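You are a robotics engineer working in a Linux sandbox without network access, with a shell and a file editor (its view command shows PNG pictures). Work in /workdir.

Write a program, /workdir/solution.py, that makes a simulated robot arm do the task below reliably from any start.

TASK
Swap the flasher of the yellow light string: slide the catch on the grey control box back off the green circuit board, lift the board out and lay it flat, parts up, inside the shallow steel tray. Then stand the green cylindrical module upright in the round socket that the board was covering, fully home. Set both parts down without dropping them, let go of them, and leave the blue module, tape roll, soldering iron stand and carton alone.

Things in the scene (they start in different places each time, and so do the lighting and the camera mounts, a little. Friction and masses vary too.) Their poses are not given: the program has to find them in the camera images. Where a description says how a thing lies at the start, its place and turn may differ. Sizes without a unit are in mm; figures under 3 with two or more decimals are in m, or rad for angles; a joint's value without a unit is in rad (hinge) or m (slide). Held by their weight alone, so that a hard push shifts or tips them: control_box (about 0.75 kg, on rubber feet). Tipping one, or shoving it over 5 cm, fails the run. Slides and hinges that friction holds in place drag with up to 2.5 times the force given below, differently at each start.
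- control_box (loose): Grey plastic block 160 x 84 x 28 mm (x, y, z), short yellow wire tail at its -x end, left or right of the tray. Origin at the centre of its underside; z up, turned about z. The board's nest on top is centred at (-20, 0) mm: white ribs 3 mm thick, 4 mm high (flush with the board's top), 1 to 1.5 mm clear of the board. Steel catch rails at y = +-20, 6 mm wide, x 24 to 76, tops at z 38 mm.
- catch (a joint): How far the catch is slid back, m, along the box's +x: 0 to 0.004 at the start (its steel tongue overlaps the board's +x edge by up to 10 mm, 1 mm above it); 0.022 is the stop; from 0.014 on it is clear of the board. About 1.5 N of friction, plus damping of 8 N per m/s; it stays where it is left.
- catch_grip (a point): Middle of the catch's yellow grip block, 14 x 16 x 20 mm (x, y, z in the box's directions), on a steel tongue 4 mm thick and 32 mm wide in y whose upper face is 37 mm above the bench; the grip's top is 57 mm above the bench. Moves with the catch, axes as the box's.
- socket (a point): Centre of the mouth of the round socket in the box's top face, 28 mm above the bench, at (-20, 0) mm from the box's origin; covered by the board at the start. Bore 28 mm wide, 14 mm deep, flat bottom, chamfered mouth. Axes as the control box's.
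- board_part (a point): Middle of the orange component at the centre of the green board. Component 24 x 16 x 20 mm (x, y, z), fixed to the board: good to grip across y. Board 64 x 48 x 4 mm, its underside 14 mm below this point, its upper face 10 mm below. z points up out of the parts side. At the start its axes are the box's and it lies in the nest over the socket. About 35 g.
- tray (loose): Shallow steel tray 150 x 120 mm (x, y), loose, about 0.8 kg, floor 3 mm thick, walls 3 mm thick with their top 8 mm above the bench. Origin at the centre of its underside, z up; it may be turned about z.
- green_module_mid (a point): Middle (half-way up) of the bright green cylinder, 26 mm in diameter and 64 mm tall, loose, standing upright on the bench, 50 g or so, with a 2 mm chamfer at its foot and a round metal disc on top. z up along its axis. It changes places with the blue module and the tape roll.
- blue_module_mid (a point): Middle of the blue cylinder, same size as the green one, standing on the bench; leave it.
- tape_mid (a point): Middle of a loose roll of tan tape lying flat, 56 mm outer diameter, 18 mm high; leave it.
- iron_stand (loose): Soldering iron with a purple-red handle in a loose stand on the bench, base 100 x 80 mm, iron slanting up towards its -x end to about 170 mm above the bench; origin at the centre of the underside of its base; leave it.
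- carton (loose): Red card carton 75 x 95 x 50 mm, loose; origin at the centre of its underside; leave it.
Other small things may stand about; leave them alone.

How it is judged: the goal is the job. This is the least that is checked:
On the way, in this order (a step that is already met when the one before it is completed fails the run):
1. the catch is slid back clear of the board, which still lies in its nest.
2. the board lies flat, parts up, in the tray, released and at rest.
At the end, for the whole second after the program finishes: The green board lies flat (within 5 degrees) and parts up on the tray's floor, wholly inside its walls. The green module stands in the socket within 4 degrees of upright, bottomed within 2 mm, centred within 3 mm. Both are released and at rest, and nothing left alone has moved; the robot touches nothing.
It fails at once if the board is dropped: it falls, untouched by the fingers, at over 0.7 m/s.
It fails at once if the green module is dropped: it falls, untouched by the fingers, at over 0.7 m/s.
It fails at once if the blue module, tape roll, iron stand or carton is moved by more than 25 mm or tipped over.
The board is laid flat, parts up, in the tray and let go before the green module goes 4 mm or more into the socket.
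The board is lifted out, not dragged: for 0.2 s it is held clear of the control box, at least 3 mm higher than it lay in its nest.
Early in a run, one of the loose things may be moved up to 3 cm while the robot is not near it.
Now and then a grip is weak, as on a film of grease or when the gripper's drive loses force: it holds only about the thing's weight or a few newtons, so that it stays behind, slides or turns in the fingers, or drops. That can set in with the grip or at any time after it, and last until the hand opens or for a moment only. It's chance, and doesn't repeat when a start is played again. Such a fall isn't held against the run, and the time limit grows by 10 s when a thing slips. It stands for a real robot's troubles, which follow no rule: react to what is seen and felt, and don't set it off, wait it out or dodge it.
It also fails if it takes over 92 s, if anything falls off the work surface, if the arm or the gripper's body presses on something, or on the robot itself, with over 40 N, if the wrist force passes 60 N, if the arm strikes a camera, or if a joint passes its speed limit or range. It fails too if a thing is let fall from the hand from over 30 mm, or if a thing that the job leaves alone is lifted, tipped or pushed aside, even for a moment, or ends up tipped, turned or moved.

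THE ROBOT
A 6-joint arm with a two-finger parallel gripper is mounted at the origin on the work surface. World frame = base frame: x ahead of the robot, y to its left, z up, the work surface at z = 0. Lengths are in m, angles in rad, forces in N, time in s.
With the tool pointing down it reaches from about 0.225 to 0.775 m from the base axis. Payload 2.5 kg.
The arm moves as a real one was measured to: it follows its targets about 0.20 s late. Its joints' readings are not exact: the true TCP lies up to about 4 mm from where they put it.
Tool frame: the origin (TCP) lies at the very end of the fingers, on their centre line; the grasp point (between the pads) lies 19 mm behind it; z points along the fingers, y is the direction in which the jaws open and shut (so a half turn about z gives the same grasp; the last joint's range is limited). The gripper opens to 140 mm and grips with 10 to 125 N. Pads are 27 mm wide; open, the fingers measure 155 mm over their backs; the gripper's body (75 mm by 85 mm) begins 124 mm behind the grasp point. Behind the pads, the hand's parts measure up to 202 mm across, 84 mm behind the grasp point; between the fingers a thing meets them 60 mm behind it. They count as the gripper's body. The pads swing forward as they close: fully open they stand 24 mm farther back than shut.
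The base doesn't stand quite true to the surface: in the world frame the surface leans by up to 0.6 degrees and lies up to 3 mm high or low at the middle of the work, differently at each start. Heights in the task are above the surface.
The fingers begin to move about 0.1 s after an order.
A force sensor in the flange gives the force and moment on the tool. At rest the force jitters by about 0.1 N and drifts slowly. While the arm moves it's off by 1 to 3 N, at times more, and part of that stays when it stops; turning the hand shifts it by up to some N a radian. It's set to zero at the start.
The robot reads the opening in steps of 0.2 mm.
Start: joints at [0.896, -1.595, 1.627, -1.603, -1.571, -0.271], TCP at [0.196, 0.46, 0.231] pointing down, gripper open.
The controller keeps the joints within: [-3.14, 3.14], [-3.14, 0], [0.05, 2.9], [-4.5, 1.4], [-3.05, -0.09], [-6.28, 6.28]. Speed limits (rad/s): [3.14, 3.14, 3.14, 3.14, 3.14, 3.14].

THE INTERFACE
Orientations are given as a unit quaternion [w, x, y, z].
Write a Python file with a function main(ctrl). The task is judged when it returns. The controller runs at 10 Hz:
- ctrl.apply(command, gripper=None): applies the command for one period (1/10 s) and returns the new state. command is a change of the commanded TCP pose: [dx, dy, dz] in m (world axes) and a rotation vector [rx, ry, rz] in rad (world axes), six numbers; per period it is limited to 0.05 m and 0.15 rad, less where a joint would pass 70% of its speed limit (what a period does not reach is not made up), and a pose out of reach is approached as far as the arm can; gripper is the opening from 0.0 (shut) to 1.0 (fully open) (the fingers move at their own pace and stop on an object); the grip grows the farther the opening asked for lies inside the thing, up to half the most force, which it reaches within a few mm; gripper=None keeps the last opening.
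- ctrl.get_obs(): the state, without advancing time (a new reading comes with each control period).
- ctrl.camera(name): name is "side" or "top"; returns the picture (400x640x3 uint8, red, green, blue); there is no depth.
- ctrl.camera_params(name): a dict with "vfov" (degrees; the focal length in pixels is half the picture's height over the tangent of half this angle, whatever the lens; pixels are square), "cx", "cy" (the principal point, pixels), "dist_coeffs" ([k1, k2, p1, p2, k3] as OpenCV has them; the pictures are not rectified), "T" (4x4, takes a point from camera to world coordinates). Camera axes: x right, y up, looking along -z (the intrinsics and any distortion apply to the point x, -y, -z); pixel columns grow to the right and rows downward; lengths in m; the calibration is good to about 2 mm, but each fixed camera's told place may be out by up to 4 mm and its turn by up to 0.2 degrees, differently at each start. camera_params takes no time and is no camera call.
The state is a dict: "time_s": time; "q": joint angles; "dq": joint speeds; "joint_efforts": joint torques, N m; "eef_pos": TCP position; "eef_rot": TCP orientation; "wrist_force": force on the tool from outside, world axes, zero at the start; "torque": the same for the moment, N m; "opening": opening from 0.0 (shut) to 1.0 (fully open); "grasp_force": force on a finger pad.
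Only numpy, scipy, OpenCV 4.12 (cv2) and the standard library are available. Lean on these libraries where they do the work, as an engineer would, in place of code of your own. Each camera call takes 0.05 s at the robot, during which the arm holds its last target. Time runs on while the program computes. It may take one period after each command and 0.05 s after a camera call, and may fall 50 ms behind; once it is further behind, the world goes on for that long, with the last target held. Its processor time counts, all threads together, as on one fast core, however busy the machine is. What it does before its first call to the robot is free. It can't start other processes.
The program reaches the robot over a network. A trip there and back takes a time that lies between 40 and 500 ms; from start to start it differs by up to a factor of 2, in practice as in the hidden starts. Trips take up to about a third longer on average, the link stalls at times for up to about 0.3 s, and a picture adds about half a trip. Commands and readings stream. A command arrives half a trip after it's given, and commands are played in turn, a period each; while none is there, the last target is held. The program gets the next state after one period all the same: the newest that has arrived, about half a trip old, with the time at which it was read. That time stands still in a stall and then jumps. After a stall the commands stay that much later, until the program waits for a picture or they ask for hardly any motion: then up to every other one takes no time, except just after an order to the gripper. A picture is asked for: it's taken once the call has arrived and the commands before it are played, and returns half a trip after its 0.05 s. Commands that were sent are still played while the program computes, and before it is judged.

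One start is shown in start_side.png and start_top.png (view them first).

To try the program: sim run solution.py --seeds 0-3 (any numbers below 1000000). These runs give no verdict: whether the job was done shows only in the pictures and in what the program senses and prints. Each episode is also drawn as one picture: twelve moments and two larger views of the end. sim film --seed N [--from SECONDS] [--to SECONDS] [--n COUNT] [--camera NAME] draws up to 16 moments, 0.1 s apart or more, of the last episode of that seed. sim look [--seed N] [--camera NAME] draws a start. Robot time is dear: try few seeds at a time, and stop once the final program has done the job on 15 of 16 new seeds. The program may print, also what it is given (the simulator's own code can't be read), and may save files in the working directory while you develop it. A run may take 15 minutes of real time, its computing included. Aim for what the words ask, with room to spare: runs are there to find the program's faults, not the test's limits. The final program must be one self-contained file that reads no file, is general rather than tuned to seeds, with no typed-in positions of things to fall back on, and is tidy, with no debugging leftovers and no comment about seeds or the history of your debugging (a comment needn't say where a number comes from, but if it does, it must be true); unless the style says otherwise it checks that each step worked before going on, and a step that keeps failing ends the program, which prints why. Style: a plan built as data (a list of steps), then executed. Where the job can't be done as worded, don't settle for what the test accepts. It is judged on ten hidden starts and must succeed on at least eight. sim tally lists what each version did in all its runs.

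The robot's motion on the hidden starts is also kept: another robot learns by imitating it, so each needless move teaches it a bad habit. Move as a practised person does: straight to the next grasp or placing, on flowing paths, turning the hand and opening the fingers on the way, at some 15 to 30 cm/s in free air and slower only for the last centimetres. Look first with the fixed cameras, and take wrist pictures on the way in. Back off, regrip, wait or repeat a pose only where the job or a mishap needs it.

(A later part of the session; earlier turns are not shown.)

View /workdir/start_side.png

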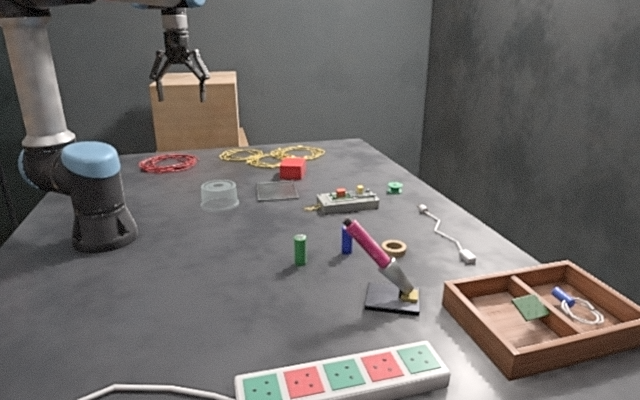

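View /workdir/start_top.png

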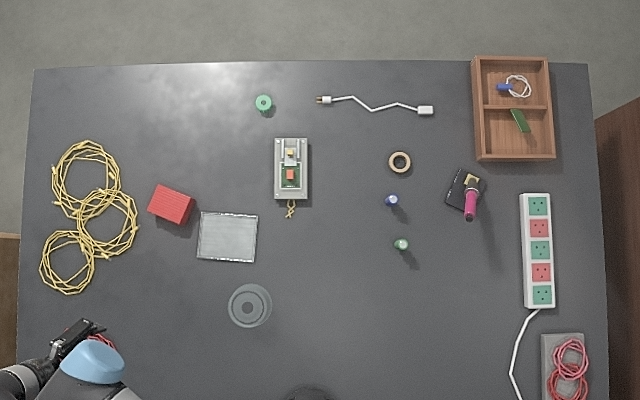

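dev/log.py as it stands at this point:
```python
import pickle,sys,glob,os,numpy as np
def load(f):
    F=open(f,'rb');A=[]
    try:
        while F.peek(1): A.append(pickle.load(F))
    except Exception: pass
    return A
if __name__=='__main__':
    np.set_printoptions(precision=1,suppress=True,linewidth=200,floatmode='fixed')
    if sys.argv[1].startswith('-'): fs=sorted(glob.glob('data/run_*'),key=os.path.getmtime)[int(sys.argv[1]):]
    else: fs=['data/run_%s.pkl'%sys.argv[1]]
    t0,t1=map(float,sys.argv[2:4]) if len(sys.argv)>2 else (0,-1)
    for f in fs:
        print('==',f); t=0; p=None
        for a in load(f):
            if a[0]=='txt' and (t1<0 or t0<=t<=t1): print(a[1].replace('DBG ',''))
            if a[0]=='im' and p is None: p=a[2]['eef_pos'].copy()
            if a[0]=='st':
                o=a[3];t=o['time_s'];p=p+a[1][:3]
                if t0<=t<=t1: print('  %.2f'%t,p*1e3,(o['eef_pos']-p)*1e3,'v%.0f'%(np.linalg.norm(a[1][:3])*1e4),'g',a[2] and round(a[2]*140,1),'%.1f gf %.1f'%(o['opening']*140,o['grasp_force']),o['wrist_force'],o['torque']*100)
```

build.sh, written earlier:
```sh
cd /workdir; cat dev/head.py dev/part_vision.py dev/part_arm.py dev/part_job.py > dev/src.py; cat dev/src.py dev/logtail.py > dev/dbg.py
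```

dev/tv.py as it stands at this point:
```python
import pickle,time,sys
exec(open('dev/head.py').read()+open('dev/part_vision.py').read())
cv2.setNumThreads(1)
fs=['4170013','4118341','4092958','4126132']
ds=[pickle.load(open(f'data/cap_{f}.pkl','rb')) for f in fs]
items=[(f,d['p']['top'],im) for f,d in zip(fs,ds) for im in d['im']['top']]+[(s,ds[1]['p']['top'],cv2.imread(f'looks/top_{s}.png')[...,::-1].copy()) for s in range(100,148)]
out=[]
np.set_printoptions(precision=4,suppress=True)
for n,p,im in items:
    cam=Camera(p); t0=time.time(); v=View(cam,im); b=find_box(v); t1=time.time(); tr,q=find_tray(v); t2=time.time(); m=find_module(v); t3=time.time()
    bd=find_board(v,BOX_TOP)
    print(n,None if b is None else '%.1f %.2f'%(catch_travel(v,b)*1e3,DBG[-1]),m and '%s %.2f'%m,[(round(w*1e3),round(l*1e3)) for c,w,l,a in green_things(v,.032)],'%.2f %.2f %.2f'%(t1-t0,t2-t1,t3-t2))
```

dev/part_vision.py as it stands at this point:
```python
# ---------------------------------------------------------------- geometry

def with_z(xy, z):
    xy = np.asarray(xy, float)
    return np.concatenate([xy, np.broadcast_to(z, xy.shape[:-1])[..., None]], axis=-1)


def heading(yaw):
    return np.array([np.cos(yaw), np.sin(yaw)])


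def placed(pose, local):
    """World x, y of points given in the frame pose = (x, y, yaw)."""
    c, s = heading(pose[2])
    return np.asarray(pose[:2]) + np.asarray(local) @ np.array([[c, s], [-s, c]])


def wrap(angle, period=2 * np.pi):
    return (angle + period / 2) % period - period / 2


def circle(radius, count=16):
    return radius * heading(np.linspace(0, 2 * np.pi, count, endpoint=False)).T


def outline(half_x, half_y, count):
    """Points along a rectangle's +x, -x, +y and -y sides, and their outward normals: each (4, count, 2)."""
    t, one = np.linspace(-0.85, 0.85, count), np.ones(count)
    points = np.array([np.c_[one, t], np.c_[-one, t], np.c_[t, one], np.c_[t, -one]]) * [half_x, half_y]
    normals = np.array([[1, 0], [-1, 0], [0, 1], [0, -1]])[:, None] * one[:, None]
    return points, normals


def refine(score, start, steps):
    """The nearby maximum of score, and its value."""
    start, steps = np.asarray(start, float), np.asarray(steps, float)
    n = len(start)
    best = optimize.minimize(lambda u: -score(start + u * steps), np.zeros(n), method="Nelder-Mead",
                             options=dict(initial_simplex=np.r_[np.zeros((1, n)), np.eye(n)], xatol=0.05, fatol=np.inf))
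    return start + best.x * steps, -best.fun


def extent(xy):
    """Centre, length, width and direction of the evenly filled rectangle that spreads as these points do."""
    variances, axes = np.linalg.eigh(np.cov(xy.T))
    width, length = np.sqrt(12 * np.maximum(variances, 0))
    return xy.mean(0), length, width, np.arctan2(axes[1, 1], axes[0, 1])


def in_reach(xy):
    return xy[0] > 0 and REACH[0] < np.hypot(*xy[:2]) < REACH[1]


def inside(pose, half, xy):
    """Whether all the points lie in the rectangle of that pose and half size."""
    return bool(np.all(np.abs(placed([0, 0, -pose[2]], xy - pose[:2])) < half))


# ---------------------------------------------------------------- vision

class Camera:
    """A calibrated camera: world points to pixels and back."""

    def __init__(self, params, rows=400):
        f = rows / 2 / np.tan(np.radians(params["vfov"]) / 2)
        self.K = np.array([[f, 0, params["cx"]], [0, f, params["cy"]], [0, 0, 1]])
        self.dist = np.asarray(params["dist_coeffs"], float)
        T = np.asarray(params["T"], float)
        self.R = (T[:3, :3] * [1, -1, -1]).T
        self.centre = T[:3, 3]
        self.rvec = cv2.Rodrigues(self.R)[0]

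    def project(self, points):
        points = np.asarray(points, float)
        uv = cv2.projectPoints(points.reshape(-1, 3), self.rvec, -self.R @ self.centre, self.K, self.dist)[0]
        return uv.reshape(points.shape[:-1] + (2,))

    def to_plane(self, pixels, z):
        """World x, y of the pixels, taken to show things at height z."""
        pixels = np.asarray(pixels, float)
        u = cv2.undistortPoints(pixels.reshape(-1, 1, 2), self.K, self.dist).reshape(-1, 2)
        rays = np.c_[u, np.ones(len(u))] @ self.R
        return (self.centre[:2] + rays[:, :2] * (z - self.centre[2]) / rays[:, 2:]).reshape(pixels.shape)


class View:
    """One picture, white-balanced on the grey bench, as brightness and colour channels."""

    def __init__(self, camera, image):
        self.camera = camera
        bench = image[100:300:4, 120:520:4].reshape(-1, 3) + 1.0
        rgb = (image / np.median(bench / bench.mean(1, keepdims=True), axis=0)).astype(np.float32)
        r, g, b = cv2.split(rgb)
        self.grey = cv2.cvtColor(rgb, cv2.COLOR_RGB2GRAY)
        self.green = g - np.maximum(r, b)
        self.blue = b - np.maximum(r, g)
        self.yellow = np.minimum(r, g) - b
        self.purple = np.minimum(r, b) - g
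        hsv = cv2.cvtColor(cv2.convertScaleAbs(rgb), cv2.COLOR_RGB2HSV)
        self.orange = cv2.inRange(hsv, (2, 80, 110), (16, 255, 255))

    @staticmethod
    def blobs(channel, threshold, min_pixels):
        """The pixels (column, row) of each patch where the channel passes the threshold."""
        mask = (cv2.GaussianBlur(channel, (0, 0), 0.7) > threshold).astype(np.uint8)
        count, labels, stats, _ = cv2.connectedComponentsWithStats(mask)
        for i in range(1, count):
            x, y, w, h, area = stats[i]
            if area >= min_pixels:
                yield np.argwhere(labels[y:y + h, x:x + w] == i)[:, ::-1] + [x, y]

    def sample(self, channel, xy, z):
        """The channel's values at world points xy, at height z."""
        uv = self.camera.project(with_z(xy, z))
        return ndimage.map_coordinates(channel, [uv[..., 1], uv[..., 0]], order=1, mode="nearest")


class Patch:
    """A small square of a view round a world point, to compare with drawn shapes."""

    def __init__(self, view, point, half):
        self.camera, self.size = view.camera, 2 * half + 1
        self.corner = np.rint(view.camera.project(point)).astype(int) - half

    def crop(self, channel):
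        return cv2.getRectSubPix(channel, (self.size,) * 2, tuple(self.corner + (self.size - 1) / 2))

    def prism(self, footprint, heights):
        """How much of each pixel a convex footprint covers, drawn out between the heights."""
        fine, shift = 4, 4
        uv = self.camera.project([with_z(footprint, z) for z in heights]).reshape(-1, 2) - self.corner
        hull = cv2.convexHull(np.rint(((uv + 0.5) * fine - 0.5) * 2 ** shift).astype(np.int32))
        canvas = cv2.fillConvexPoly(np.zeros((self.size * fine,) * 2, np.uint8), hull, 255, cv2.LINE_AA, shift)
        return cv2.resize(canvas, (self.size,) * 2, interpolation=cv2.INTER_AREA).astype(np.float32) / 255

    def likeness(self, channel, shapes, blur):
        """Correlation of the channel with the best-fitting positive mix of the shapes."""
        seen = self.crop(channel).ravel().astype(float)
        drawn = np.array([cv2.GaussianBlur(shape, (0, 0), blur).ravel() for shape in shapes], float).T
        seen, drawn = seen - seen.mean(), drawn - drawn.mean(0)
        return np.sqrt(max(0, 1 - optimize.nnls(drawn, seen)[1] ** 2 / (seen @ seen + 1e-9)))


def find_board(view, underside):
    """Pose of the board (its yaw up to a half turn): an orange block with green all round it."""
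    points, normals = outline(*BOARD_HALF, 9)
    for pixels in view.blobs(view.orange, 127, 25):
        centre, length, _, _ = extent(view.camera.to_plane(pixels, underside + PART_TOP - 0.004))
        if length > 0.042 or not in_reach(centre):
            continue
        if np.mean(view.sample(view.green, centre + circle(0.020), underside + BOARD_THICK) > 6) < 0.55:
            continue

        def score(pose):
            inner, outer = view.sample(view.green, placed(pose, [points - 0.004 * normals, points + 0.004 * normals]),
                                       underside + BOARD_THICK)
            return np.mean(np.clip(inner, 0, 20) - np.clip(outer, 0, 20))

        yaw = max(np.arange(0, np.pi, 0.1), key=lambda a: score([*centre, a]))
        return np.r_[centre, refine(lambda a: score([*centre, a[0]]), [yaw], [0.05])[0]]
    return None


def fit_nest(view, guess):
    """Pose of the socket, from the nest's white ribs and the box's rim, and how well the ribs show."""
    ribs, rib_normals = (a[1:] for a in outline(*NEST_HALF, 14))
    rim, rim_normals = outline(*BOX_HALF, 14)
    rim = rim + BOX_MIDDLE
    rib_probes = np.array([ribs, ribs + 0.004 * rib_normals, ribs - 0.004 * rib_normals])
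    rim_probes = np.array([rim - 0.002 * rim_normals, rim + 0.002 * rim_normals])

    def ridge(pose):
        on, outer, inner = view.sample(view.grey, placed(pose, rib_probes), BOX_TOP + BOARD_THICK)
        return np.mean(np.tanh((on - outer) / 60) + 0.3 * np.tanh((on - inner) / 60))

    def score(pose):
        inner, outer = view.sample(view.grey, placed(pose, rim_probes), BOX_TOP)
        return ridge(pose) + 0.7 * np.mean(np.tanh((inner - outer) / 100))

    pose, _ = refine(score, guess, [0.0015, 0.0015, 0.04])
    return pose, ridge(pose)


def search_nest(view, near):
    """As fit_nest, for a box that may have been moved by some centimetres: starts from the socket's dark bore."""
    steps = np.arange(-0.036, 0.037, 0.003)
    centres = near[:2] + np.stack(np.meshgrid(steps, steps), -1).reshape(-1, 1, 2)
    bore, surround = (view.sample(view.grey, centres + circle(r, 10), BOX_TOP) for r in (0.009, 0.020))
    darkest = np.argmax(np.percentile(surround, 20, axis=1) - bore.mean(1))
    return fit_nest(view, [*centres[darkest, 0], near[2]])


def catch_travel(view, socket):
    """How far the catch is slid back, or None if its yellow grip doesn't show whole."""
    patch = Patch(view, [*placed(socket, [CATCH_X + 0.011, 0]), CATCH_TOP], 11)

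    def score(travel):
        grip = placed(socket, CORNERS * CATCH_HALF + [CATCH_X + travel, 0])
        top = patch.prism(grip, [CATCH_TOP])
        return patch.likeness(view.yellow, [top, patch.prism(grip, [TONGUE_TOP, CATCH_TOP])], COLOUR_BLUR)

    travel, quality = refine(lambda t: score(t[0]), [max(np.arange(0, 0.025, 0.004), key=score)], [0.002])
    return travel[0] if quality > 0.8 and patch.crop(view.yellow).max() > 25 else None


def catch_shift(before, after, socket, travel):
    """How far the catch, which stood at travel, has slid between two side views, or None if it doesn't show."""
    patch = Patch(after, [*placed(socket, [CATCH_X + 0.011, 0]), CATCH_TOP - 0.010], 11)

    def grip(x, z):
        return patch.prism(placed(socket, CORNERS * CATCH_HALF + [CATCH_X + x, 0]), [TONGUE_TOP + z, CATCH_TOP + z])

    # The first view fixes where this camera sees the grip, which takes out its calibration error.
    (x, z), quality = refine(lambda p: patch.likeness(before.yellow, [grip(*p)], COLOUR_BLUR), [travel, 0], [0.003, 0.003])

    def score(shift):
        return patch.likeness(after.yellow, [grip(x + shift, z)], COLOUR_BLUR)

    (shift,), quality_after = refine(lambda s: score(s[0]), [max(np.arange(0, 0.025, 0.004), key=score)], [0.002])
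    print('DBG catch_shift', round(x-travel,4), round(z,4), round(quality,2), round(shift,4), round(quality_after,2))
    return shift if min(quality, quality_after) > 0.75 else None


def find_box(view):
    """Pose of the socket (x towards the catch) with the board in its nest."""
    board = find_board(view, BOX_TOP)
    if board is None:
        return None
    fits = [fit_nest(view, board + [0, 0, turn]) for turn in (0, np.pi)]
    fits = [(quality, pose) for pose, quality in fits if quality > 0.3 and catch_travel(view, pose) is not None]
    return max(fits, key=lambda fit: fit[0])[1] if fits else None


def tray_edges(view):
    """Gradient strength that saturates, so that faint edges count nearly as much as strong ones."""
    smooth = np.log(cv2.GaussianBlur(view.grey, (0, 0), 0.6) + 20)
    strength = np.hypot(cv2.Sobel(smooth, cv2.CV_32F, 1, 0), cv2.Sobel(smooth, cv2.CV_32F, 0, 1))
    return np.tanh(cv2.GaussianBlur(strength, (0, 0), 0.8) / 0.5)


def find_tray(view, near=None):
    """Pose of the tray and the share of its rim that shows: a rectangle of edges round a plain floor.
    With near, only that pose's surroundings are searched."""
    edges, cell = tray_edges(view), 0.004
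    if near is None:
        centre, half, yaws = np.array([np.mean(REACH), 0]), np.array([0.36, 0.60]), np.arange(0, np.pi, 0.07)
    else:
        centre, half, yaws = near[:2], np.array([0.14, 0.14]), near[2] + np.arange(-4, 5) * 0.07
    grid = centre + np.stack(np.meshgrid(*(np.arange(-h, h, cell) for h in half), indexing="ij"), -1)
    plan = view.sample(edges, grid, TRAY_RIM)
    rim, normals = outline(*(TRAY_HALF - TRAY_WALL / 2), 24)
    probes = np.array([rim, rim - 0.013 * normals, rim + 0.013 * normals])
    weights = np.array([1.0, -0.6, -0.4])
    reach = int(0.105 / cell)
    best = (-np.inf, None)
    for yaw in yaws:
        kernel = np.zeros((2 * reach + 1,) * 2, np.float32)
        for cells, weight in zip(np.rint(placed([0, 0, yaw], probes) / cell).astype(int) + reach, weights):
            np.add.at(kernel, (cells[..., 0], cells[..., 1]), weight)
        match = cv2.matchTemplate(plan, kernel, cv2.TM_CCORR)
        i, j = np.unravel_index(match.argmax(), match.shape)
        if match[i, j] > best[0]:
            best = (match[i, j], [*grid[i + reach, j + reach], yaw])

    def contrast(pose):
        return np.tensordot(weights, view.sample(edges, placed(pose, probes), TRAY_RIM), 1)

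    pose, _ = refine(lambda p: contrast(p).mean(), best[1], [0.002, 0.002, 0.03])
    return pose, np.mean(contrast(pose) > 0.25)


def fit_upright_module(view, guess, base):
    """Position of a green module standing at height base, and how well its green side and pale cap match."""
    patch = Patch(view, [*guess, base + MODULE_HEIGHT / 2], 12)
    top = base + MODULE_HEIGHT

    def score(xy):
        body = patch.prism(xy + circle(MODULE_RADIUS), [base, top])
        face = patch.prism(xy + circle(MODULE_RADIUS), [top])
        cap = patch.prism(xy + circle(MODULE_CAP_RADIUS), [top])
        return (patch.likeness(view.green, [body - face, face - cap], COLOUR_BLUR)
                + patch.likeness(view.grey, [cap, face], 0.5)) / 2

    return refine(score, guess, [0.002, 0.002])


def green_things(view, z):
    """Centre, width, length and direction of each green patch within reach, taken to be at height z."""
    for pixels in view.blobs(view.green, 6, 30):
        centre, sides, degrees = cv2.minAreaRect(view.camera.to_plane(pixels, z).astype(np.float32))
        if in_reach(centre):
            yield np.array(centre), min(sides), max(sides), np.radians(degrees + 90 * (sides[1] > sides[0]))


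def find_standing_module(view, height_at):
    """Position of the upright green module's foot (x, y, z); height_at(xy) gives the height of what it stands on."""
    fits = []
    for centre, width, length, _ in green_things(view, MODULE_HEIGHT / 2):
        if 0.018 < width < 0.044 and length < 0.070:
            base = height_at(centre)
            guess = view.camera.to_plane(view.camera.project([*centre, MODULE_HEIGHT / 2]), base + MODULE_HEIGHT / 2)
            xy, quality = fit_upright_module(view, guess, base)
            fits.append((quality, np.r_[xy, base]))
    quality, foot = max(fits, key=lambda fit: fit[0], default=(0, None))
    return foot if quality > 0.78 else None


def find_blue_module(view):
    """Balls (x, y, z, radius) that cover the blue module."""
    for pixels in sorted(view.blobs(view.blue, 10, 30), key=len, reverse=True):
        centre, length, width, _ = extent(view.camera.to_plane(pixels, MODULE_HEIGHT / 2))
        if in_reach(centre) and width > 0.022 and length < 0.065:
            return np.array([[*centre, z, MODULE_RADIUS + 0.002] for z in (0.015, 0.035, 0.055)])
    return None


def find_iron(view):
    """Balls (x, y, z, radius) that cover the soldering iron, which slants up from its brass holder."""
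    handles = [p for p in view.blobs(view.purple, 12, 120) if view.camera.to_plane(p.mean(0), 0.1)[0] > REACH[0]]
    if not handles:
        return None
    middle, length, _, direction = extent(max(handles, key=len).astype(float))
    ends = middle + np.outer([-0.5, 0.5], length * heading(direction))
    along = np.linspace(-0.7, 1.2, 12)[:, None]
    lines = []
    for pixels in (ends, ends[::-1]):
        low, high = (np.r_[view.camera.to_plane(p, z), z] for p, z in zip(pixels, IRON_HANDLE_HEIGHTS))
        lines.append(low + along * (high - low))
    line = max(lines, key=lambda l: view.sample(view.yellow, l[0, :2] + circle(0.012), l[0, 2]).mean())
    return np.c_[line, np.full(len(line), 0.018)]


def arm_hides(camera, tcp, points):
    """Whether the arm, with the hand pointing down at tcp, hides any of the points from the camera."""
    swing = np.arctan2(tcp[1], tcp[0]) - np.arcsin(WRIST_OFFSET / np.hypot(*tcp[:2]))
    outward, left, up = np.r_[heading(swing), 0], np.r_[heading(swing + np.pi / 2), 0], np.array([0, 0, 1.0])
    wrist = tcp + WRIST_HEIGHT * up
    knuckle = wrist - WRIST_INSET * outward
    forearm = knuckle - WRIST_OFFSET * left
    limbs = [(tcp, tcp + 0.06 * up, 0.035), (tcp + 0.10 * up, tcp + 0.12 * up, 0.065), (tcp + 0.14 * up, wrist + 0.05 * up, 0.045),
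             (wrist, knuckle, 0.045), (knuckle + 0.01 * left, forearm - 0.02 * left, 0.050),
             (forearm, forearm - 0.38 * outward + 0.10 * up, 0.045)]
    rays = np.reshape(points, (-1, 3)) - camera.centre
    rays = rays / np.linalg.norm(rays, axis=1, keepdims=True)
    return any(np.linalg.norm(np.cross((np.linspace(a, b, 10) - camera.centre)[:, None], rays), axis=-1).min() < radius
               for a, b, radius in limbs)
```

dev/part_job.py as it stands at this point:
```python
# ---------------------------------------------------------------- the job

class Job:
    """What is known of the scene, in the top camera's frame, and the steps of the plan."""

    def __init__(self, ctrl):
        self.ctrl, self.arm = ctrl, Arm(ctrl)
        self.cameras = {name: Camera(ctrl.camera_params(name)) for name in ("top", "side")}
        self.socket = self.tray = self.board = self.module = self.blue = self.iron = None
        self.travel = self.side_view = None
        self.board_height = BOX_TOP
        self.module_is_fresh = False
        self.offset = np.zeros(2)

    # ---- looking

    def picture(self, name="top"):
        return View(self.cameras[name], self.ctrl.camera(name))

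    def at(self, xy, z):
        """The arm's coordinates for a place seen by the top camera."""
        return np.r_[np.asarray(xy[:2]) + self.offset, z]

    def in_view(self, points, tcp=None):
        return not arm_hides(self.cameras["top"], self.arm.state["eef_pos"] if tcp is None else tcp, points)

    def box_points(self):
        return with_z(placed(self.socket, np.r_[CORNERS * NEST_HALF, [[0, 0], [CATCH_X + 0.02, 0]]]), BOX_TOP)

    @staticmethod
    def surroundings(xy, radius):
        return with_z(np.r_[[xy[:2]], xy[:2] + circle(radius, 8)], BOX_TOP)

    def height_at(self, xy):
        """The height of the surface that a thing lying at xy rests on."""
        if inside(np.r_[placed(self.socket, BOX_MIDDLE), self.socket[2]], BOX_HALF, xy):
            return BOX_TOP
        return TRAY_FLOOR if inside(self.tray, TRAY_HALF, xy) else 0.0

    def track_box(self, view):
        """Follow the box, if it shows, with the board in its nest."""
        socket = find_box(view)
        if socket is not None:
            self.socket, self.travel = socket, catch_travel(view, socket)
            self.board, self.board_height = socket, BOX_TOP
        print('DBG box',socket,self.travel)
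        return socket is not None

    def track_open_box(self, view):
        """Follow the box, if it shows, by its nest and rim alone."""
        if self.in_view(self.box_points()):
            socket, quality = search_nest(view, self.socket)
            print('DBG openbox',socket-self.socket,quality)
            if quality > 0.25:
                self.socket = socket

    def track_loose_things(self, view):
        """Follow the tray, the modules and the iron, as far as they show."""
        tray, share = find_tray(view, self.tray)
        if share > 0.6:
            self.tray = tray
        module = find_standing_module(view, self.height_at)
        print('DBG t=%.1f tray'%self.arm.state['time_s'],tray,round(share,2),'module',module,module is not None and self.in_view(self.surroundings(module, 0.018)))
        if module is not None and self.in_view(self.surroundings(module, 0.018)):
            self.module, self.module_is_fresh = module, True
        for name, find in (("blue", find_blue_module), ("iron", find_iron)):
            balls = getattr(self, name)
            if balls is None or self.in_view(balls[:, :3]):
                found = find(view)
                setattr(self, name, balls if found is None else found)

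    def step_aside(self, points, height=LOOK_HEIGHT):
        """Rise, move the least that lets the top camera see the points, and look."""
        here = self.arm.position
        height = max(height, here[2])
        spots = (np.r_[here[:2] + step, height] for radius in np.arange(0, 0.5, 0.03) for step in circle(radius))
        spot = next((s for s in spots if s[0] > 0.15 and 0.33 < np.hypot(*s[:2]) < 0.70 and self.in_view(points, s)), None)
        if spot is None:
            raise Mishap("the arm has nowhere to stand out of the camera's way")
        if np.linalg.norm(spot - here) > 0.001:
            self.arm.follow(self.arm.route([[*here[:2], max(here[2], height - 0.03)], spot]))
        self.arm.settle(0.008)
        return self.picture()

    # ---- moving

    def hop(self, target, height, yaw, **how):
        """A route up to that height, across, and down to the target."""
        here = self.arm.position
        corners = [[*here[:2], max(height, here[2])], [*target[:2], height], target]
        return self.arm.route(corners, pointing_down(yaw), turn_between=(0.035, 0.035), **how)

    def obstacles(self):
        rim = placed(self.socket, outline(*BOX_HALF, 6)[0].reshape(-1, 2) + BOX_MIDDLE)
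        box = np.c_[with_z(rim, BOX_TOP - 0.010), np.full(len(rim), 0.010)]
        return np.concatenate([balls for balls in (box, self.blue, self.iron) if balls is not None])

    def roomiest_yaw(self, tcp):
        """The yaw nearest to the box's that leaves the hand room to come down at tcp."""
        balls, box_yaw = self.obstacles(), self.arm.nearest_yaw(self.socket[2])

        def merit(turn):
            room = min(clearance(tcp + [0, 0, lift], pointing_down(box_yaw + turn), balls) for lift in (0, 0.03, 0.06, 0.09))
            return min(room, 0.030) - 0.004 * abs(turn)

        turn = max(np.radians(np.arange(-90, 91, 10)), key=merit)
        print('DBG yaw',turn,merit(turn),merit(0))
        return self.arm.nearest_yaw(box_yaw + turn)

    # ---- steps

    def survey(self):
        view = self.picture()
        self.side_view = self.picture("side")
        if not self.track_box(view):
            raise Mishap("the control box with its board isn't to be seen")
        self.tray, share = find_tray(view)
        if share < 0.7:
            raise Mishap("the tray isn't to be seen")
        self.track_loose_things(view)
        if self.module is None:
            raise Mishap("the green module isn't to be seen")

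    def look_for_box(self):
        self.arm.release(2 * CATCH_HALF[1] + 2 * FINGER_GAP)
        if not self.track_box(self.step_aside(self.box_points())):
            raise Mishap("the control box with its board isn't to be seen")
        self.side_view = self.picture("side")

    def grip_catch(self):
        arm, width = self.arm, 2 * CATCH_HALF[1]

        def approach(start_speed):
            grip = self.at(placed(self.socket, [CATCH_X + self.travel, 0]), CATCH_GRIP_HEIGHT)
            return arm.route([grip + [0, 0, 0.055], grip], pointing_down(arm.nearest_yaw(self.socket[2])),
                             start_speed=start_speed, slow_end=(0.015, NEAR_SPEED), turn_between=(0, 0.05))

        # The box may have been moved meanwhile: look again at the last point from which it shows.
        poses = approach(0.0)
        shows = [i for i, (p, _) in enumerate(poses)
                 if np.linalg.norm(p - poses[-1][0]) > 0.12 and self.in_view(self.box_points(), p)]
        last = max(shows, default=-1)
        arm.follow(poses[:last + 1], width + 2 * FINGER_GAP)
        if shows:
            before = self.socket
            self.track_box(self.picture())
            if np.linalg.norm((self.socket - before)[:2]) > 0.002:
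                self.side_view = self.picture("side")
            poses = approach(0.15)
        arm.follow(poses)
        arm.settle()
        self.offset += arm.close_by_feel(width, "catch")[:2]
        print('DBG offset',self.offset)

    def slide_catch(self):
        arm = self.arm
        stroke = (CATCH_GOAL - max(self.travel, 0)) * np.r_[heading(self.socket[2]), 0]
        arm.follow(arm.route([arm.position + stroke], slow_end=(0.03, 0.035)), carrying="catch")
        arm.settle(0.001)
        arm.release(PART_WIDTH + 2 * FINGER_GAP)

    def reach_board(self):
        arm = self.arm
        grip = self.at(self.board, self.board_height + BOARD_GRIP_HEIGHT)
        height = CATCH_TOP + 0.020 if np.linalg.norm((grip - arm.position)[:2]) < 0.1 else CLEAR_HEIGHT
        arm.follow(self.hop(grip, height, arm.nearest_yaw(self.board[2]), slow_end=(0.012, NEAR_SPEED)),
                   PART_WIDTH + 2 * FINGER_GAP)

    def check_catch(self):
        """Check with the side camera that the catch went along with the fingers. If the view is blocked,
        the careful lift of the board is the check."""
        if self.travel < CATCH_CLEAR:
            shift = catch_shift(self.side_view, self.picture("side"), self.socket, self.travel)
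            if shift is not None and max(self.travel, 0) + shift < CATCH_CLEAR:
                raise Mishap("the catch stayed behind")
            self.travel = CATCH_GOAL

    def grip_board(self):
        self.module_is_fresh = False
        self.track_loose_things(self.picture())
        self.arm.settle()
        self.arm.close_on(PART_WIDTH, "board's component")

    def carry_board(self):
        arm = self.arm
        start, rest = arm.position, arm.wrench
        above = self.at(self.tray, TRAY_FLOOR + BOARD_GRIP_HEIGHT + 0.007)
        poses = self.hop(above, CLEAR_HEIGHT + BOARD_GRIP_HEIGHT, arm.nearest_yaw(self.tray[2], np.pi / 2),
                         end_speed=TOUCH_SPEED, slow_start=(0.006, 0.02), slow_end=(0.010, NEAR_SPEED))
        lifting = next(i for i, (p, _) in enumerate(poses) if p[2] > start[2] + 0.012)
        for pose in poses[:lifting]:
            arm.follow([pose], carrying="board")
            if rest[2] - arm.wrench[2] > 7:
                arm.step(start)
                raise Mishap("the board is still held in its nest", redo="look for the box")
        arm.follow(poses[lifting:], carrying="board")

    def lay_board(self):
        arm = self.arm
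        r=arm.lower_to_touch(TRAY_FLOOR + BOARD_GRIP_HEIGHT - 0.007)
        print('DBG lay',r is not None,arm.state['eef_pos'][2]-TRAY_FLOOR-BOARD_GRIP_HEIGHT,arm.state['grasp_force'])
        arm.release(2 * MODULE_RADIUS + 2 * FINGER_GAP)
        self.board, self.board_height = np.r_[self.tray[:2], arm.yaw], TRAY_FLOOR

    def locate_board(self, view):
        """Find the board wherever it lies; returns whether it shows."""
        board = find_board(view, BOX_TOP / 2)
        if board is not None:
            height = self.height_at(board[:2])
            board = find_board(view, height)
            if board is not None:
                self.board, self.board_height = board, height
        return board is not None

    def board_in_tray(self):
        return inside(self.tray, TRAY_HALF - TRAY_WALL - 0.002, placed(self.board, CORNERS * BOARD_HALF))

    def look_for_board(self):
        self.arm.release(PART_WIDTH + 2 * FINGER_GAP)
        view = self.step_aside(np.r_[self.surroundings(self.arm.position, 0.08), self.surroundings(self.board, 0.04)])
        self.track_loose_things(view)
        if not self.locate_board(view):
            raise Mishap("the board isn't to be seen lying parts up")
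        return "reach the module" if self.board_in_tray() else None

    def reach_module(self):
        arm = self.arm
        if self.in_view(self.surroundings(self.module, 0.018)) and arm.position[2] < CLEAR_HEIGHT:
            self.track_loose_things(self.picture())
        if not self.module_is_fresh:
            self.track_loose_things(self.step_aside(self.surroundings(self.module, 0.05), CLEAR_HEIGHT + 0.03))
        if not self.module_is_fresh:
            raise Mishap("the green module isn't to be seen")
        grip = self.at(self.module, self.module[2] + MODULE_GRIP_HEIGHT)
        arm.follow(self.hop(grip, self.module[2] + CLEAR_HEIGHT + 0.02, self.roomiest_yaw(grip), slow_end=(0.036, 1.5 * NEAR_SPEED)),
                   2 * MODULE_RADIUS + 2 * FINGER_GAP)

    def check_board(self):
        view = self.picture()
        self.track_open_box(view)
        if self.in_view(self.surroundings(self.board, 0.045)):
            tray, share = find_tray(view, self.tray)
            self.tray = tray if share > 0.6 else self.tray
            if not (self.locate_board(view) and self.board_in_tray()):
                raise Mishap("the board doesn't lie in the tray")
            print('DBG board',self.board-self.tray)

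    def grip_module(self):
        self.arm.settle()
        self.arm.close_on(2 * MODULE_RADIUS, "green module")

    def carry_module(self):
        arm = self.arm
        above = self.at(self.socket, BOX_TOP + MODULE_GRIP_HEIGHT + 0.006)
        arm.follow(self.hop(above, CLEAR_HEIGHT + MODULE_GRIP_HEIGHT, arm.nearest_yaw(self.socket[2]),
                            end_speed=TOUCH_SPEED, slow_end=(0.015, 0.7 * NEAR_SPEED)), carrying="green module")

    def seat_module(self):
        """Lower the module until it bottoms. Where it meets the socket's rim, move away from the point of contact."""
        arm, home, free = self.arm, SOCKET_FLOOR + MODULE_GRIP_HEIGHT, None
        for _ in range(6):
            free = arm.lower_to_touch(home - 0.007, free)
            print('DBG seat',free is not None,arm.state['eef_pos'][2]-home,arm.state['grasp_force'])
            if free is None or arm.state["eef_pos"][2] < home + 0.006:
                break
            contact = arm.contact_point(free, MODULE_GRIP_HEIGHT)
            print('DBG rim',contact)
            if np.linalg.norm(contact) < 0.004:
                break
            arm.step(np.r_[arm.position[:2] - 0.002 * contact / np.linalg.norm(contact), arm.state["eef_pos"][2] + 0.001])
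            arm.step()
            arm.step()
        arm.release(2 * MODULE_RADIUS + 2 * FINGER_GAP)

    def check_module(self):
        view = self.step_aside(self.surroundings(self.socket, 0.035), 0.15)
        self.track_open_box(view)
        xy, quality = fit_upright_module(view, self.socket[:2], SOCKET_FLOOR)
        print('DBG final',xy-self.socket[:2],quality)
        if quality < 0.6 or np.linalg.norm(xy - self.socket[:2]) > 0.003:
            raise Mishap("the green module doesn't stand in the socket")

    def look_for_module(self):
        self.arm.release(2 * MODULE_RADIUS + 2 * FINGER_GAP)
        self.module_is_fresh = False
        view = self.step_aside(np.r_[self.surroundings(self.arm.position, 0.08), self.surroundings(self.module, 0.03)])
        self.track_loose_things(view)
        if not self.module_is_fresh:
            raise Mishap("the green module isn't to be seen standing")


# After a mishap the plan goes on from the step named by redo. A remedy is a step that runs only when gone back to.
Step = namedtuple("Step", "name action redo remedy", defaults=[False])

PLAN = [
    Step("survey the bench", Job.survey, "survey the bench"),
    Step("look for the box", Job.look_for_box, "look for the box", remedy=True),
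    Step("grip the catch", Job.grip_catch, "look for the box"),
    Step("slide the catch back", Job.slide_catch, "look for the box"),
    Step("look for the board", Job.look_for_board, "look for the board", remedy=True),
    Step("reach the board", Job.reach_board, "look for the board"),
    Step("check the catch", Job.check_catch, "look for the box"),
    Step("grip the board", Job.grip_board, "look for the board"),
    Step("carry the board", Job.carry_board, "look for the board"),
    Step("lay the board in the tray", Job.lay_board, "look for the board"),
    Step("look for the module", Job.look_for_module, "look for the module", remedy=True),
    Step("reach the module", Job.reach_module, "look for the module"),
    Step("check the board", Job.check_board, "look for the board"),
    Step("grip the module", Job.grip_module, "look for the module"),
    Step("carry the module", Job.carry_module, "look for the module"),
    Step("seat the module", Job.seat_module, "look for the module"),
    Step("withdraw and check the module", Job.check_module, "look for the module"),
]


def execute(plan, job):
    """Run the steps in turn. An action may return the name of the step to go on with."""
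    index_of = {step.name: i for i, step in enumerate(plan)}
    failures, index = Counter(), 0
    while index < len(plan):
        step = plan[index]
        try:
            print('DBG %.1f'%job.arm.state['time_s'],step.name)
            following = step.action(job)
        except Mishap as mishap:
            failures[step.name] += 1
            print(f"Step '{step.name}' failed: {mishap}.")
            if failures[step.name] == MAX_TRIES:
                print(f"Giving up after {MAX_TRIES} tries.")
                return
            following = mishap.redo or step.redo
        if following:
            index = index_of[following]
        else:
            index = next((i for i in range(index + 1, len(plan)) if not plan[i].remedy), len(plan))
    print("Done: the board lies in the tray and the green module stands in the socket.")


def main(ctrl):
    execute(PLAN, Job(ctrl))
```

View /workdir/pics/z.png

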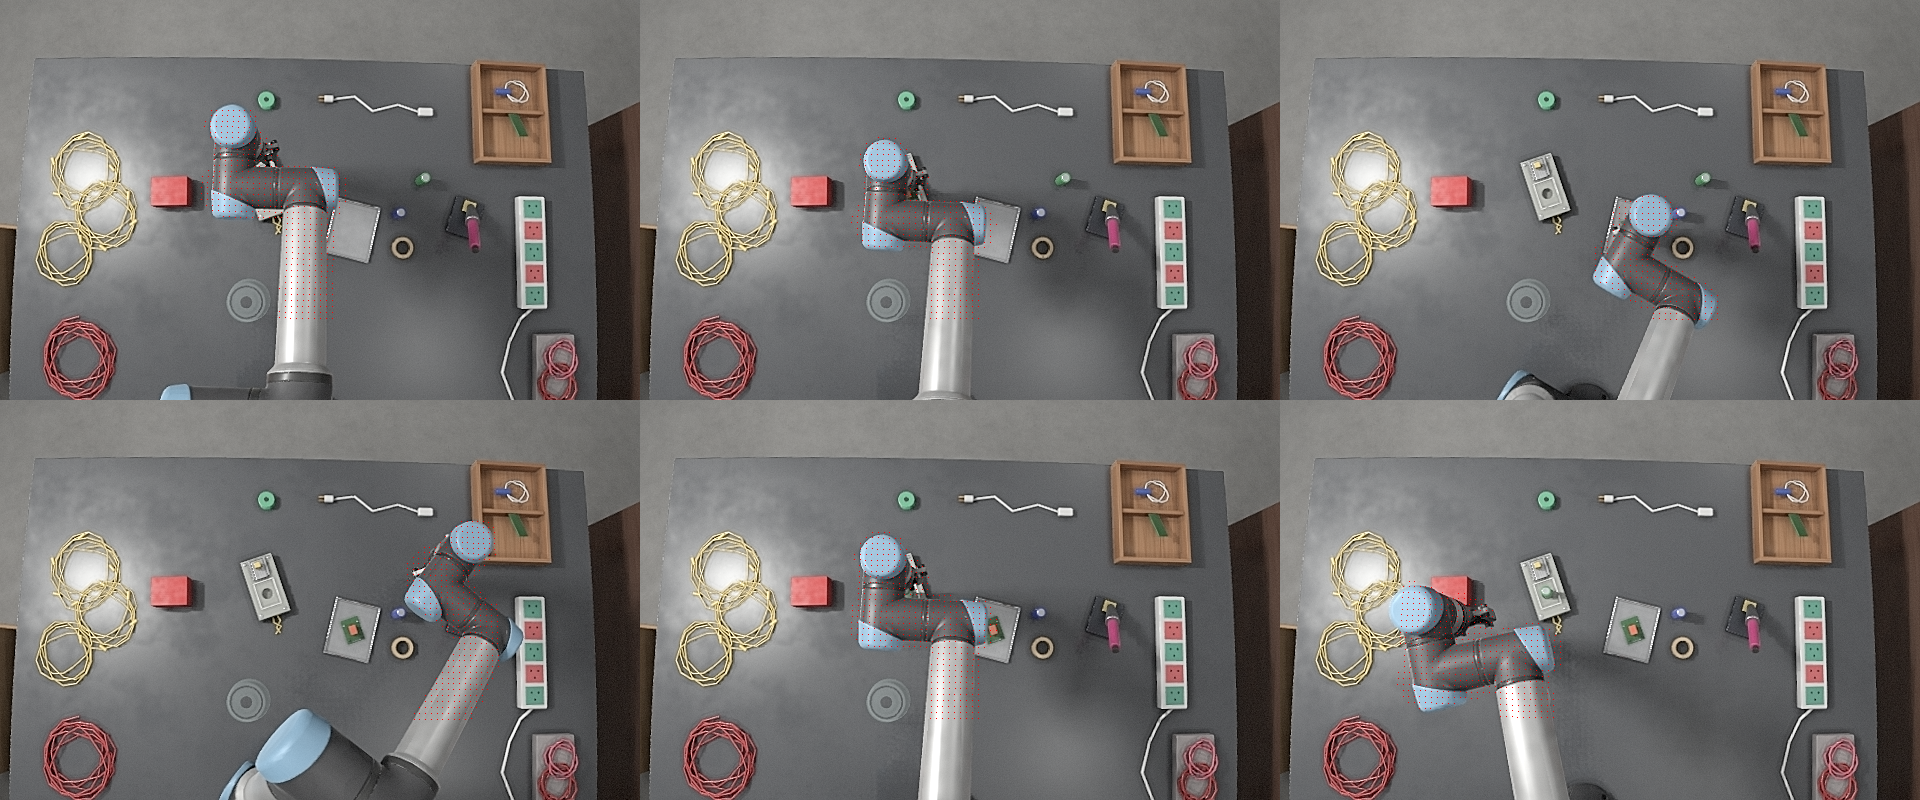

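```bash
cd /workdir; python3 - <<'E'
s=open('dev/part_vision.py').read()
s=s.replace("patch.likeness(view.grey, [cap, face], 0.5)","patch.likeness(view.grey, [cap, face, 1 - body], 0.5)")
open('dev/part_vision.py','w').write(s)
s=open('dev/part_job.py').read()
s=s.replace("quality > 0.25:","quality > 0.6:")
s=s.replace("""0.035), 0.15)
        self.track_open_box(view)
""","""0.035), 0.15)
        self.socket, _ = fit_nest(view, self.socket)
""")
open('dev/part_job.py','w').write(s)
E
sh dev/build.sh; sim run dev/dbg.py --seeds 0-3; python3 dev/log.py -4
```

```text
seed 0: ran (25.39 s, 0.14 s of it while the program computed)
  peaks (forces smoothed over 0.04 s; joint_speed as a share of its limit): {'wrist_N': 40.83, 'joint_speed': 0.5}
  printed:
    /workdir/data/run_4170013.pkl
    Done: the board lies in the tray and the green module stands in the socket.
seed 1: ran (24.5 s, 0.14 s of it while the program computed)
  peaks (forces smoothed over 0.04 s; joint_speed as a share of its limit): {'wrist_N': 26.81, 'joint_speed': 0.49}
  printed:
    /workdir/data/run_4118341.pkl
    Done: the board lies in the tray and the green module stands in the socket.
seed 2: ran (30.18 s, 0.24 s of it while the program computed)
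  peaks (forces smoothed over 0.04 s; joint_speed as a share of its limit): {'wrist_N': 40.05, 'joint_speed': 0.28}
  printed:
    /workdir/data/run_4092958.pkl
    Step 'withdraw and check the module' failed: the green module doesn't stand in the socket.
    Step 'look for the module' failed: the green module isn't to be seen standing.
    Step 'look for the module' failed: the green module isn't to be seen standing.
    Step 'look for the module' failed: the green module isn't to be seen standing.
    Step 'look for the module' failed: the green module isn't to be seen standing.
    Giving up after 4 tries.
seed 3: ran (23.58 s, 0.17 s of it while the program computed)
  peaks (forces smoothed over 0.04 s; joint_speed as a share of its limit): {'wrist_N': 39.0, 'joint_speed': 0.21}
  printed:
    /workdir/data/run_4126132.pkl
    Done: the board lies in the tray and the green module stands in the socket.
seed 0 drawn, picture: /workdir/pics/film_10_0.png
seed 1 drawn, picture: /workdir/pics/film_10_1.png
seed 2 drawn, picture: /workdir/pics/film_10_2.png
seed 3 drawn, picture: /workdir/pics/film_10_3.png
4 run
== data/run_4126132.pkl
0.0 survey the bench
box [0.5875 0.2502 0.0702] 0.0029375
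t=0.0 tray [ 0.6172 -0.1256  1.8483] 1.0 module [ 0.5206 -0.2326  0.    ] True
0.0 grip the catch
box [0.5875 0.2503 0.0704] 0.0029375
feel 36.0 0.01
feel 33.6 -0.01
feel 31.2 0.03
feel 28.7 0.02
feel 26.1 0.01
feel 23.7 0.01
feel 21.3 -2.21
offset [-0.0002  0.0031]
4.9 slide the catch back
6.1 reach the board
7.3 check the catch
catch_shift 0.0003 -0.001 0.88 0.0168 0.88
7.3 grip the board
t=7.3 tray [ 0.5979 -0.125   1.8506] 1.0 module [ 0.5206 -0.2325  0.    ] True
8.2 carry the board
10.9 lay the board in the tray
lay True -0.0017477388513771168 23.371753692626953
12.3 reach the module
yaw 0.0 0.03 0.03
14.1 check the board
openbox [ 0.0002 -0.     -0.0007] 0.97318876
board [ 0.0002  0.0009 -1.5907]
14.1 grip the module
15.2 carry the module
18.3 seat the module
seat True 0.0024429704243835865 21.7608455568552
20.7 withdraw and check the module
final [-0.0004 -0.0004] 0.8344194876732638
Done: the board lies in the tray and the green module stands in the socket.
== data/run_4170013.pkl
0.0 survey the bench
box [0.5139 0.0058 5.8462] 0.0036875000000000002
t=0.0 tray [0.5639 0.3236 1.7137] 1.0 module [ 0.5284 -0.2688  0.    ] True
0.0 grip the catch
box [0.5139 0.0057 5.8463] 0.0038125
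feel 36.0 0.01
feel 34.0 -0.00
feel 31.8 -0.03
feel 29.5 0.01
feel 26.5 -0.00
feel 24.1 -0.02
feel 21.5 -0.02
feel 19.1 -3.73
offset [-0.001  -0.0021]
5.6 slide the catch back
6.7 reach the board
7.9 check the catch
catch_shift -0.0037 0.0037 0.98 0.0154 0.97
7.9 grip the board
t=7.9 tray [0.5735 0.3363 1.7169] 1.0 module [ 0.5285 -0.269   0.    ] True
8.8 carry the board
11.5 lay the board in the tray
lay True 0.002059566506416949 24.178192019462585
12.6 reach the module
t=12.6 tray [0.55   0.3285 1.7813] 0.36 module [ 0.5285 -0.269   0.    ] True
yaw -1.2217304763960306 0.02106743902470857 -0.009794287539073576
16.4 check the board
openbox [-0.      0.0003 -0.0033] 0.89958656
board [ 0.002  -0.0006 -1.5552]
16.4 grip the module
17.3 carry the module
19.9 seat the module
seat True 0.0009640577115694188 24.430037140846252
22.4 withdraw and check the module
final [-0.0009 -0.0004] 0.7351845854659729
Done: the board lies in the tray and the green module stands in the socket.
== data/run_4118341.pkl
0.0 survey the bench
box [0.6084 0.2367 0.4035] 0.003
t=0.0 tray [0.6385 0.0025 0.0162] 1.0 module [ 0.5915 -0.2973  0.    ] True
0.0 grip the catch
box [0.6082 0.2368 0.4017] 0.003
feel 36.0 0.01
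feel 33.6 0.04
feel 31.0 0.02
feel 28.7 1.66
offset [ 0.0026 -0.0061]
4.7 slide the catch back
5.9 reach the board
7.1 check the catch
catch_shift 0.0097 -0.0069 0.95 0.0148 0.97
7.1 grip the board
t=7.1 tray [ 0.6301 -0.0157  0.0178] 1.0 module [ 0.5916 -0.2974  0.    ] True
8.0 carry the board
10.4 lay the board in the tray
lay True -0.0007598893413502464 22.95225977897644
11.7 reach the module
t=11.7 tray [ 0.6023 -0.002   0.0762] 0.32 module [ 0.5917 -0.2974  0.    ] True
yaw 0.6981317007977318 0.02651193673330719 0.0058034908829447986
14.2 check the board
openbox [-0.0002  0.0007 -0.0005] 0.85988164
board [0.0002 0.0006 0.0371]
14.2 grip the module
15.0 carry the module
18.3 seat the module
seat True 0.013211943571336787 21.71843759715557
contact [[-1.63, -0.24, 10.29, -0.1, 0.66, -0.01], [3.62, 0.72, 3.5, 0.33, -1.18, 0.01], [2.7, 0.51, 1.32, 0.24, -0.91, 0.01]]
rim [-0.0233  0.0061]
seat True -0.0005065592924714535 22.85248015075922
21.6 withdraw and check the module
final [ 0.0008 -0.0005] 0.7062843641968408
Done: the board lies in the tray and the green module stands in the socket.
== data/run_4092958.pkl
0.0 survey the bench
box [0.569  0.1097 0.351 ] 0.0023125000000000003
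t=0.0 tray [ 0.4788 -0.1153  2.912 ] 1.0 module [ 0.604  -0.3243  0.    ] True
0.0 grip the catch
box [0.5691 0.1095 0.3489] 0.0022500000000000003
feel 36.0 0.01
feel 33.6 0.01
feel 31.2 -0.02
feel 28.9 0.02
feel 26.3 0.01
feel 23.7 0.02
feel 21.1 0.02
feel 21.1 0.01
feel 21.1 0.01
offset [0. 0.]
5.2 slide the catch back
6.6 reach the board
7.8 check the catch
catch_shift -0.0062 0.0065 0.88 0.0171 0.87
7.8 grip the board
t=7.8 tray [ 0.4789 -0.1147  2.9205] 0.77 module [ 0.6135 -0.2971  0.    ] True
8.8 carry the board
11.0 lay the board in the tray
lay True -0.0026599050232410867 23.888623416423798
12.7 reach the module
t=12.7 tray [ 0.4923 -0.1176  3.144 ] 0.32 module [ 0.6137 -0.2971  0.    ] True
yaw 0.0 0.03 0.03
15.0 check the board
openbox [0.0089 0.0028 0.0004] 0.63529444
board [ 0.0009  0.0014 -0.0042]
15.0 grip the module
15.8 carry the module
18.6 seat the module
seat True 0.016359327810354776 21.860176250338554
contact [[-2.84, -0.64, 17.69, -0.03, 1.11, -0.01], [-4.9, -0.59, 28.23, -0.0, 1.93, -0.0], [-2.77, -0.6, 18.81, -0.07, 1.1, 0.0]]
rim [-0.0026  0.009 ]
seat True 0.01626712832455643 22.14603692293167
contact [[-3.84, -0.62, 20.91, 0.04, 1.38, -0.01], [-6.06, -0.25, 31.26, 0.05, 2.18, -0.01], [-2.97, -0.62, 19.52, -0.06, 1.16, -0.02]]
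rim [0.0019 0.0084]
seat True 0.01620969263278664 22.15091273188591
contact [[-4.06, -0.01, 21.21, 0.06, 1.46, -0.01], [-6.11, 0.09, 31.16, 0.06, 2.27, -0.02], [-3.3, -0.11, 20.01, -0.05, 1.26, -0.01]]
rim [0.0015 0.0011]
21.9 withdraw and check the module
final [-0.0184 -0.0058] 0.6155268644633614
Step 'withdraw and check the module' failed: the green module doesn't stand in the socket.
23.4 look for the module
t=25.0 tray [ 0.4788 -0.1153  2.9108] 1.0 module None False
Step 'look for the module' failed: the green module isn't to be seen standing.
25.0 look for the module
t=26.3 tray [ 0.4787 -0.115   2.9178] 1.0 module None False
Step 'look for the module' failed: the green module isn't to be seen standing.
26.3 look for the module
t=27.7 tray [ 0.4787 -0.115   2.9172] 1.0 module None False
Step 'look for the module' failed: the green module isn't to be seen standing.
27.7 look for the module
t=28.7 tray [ 0.4787 -0.1152  2.913 ] 1.0 module None False
Step 'look for the module' failed: the green module isn't to be seen standing.
Giving up after 4 tries.
```

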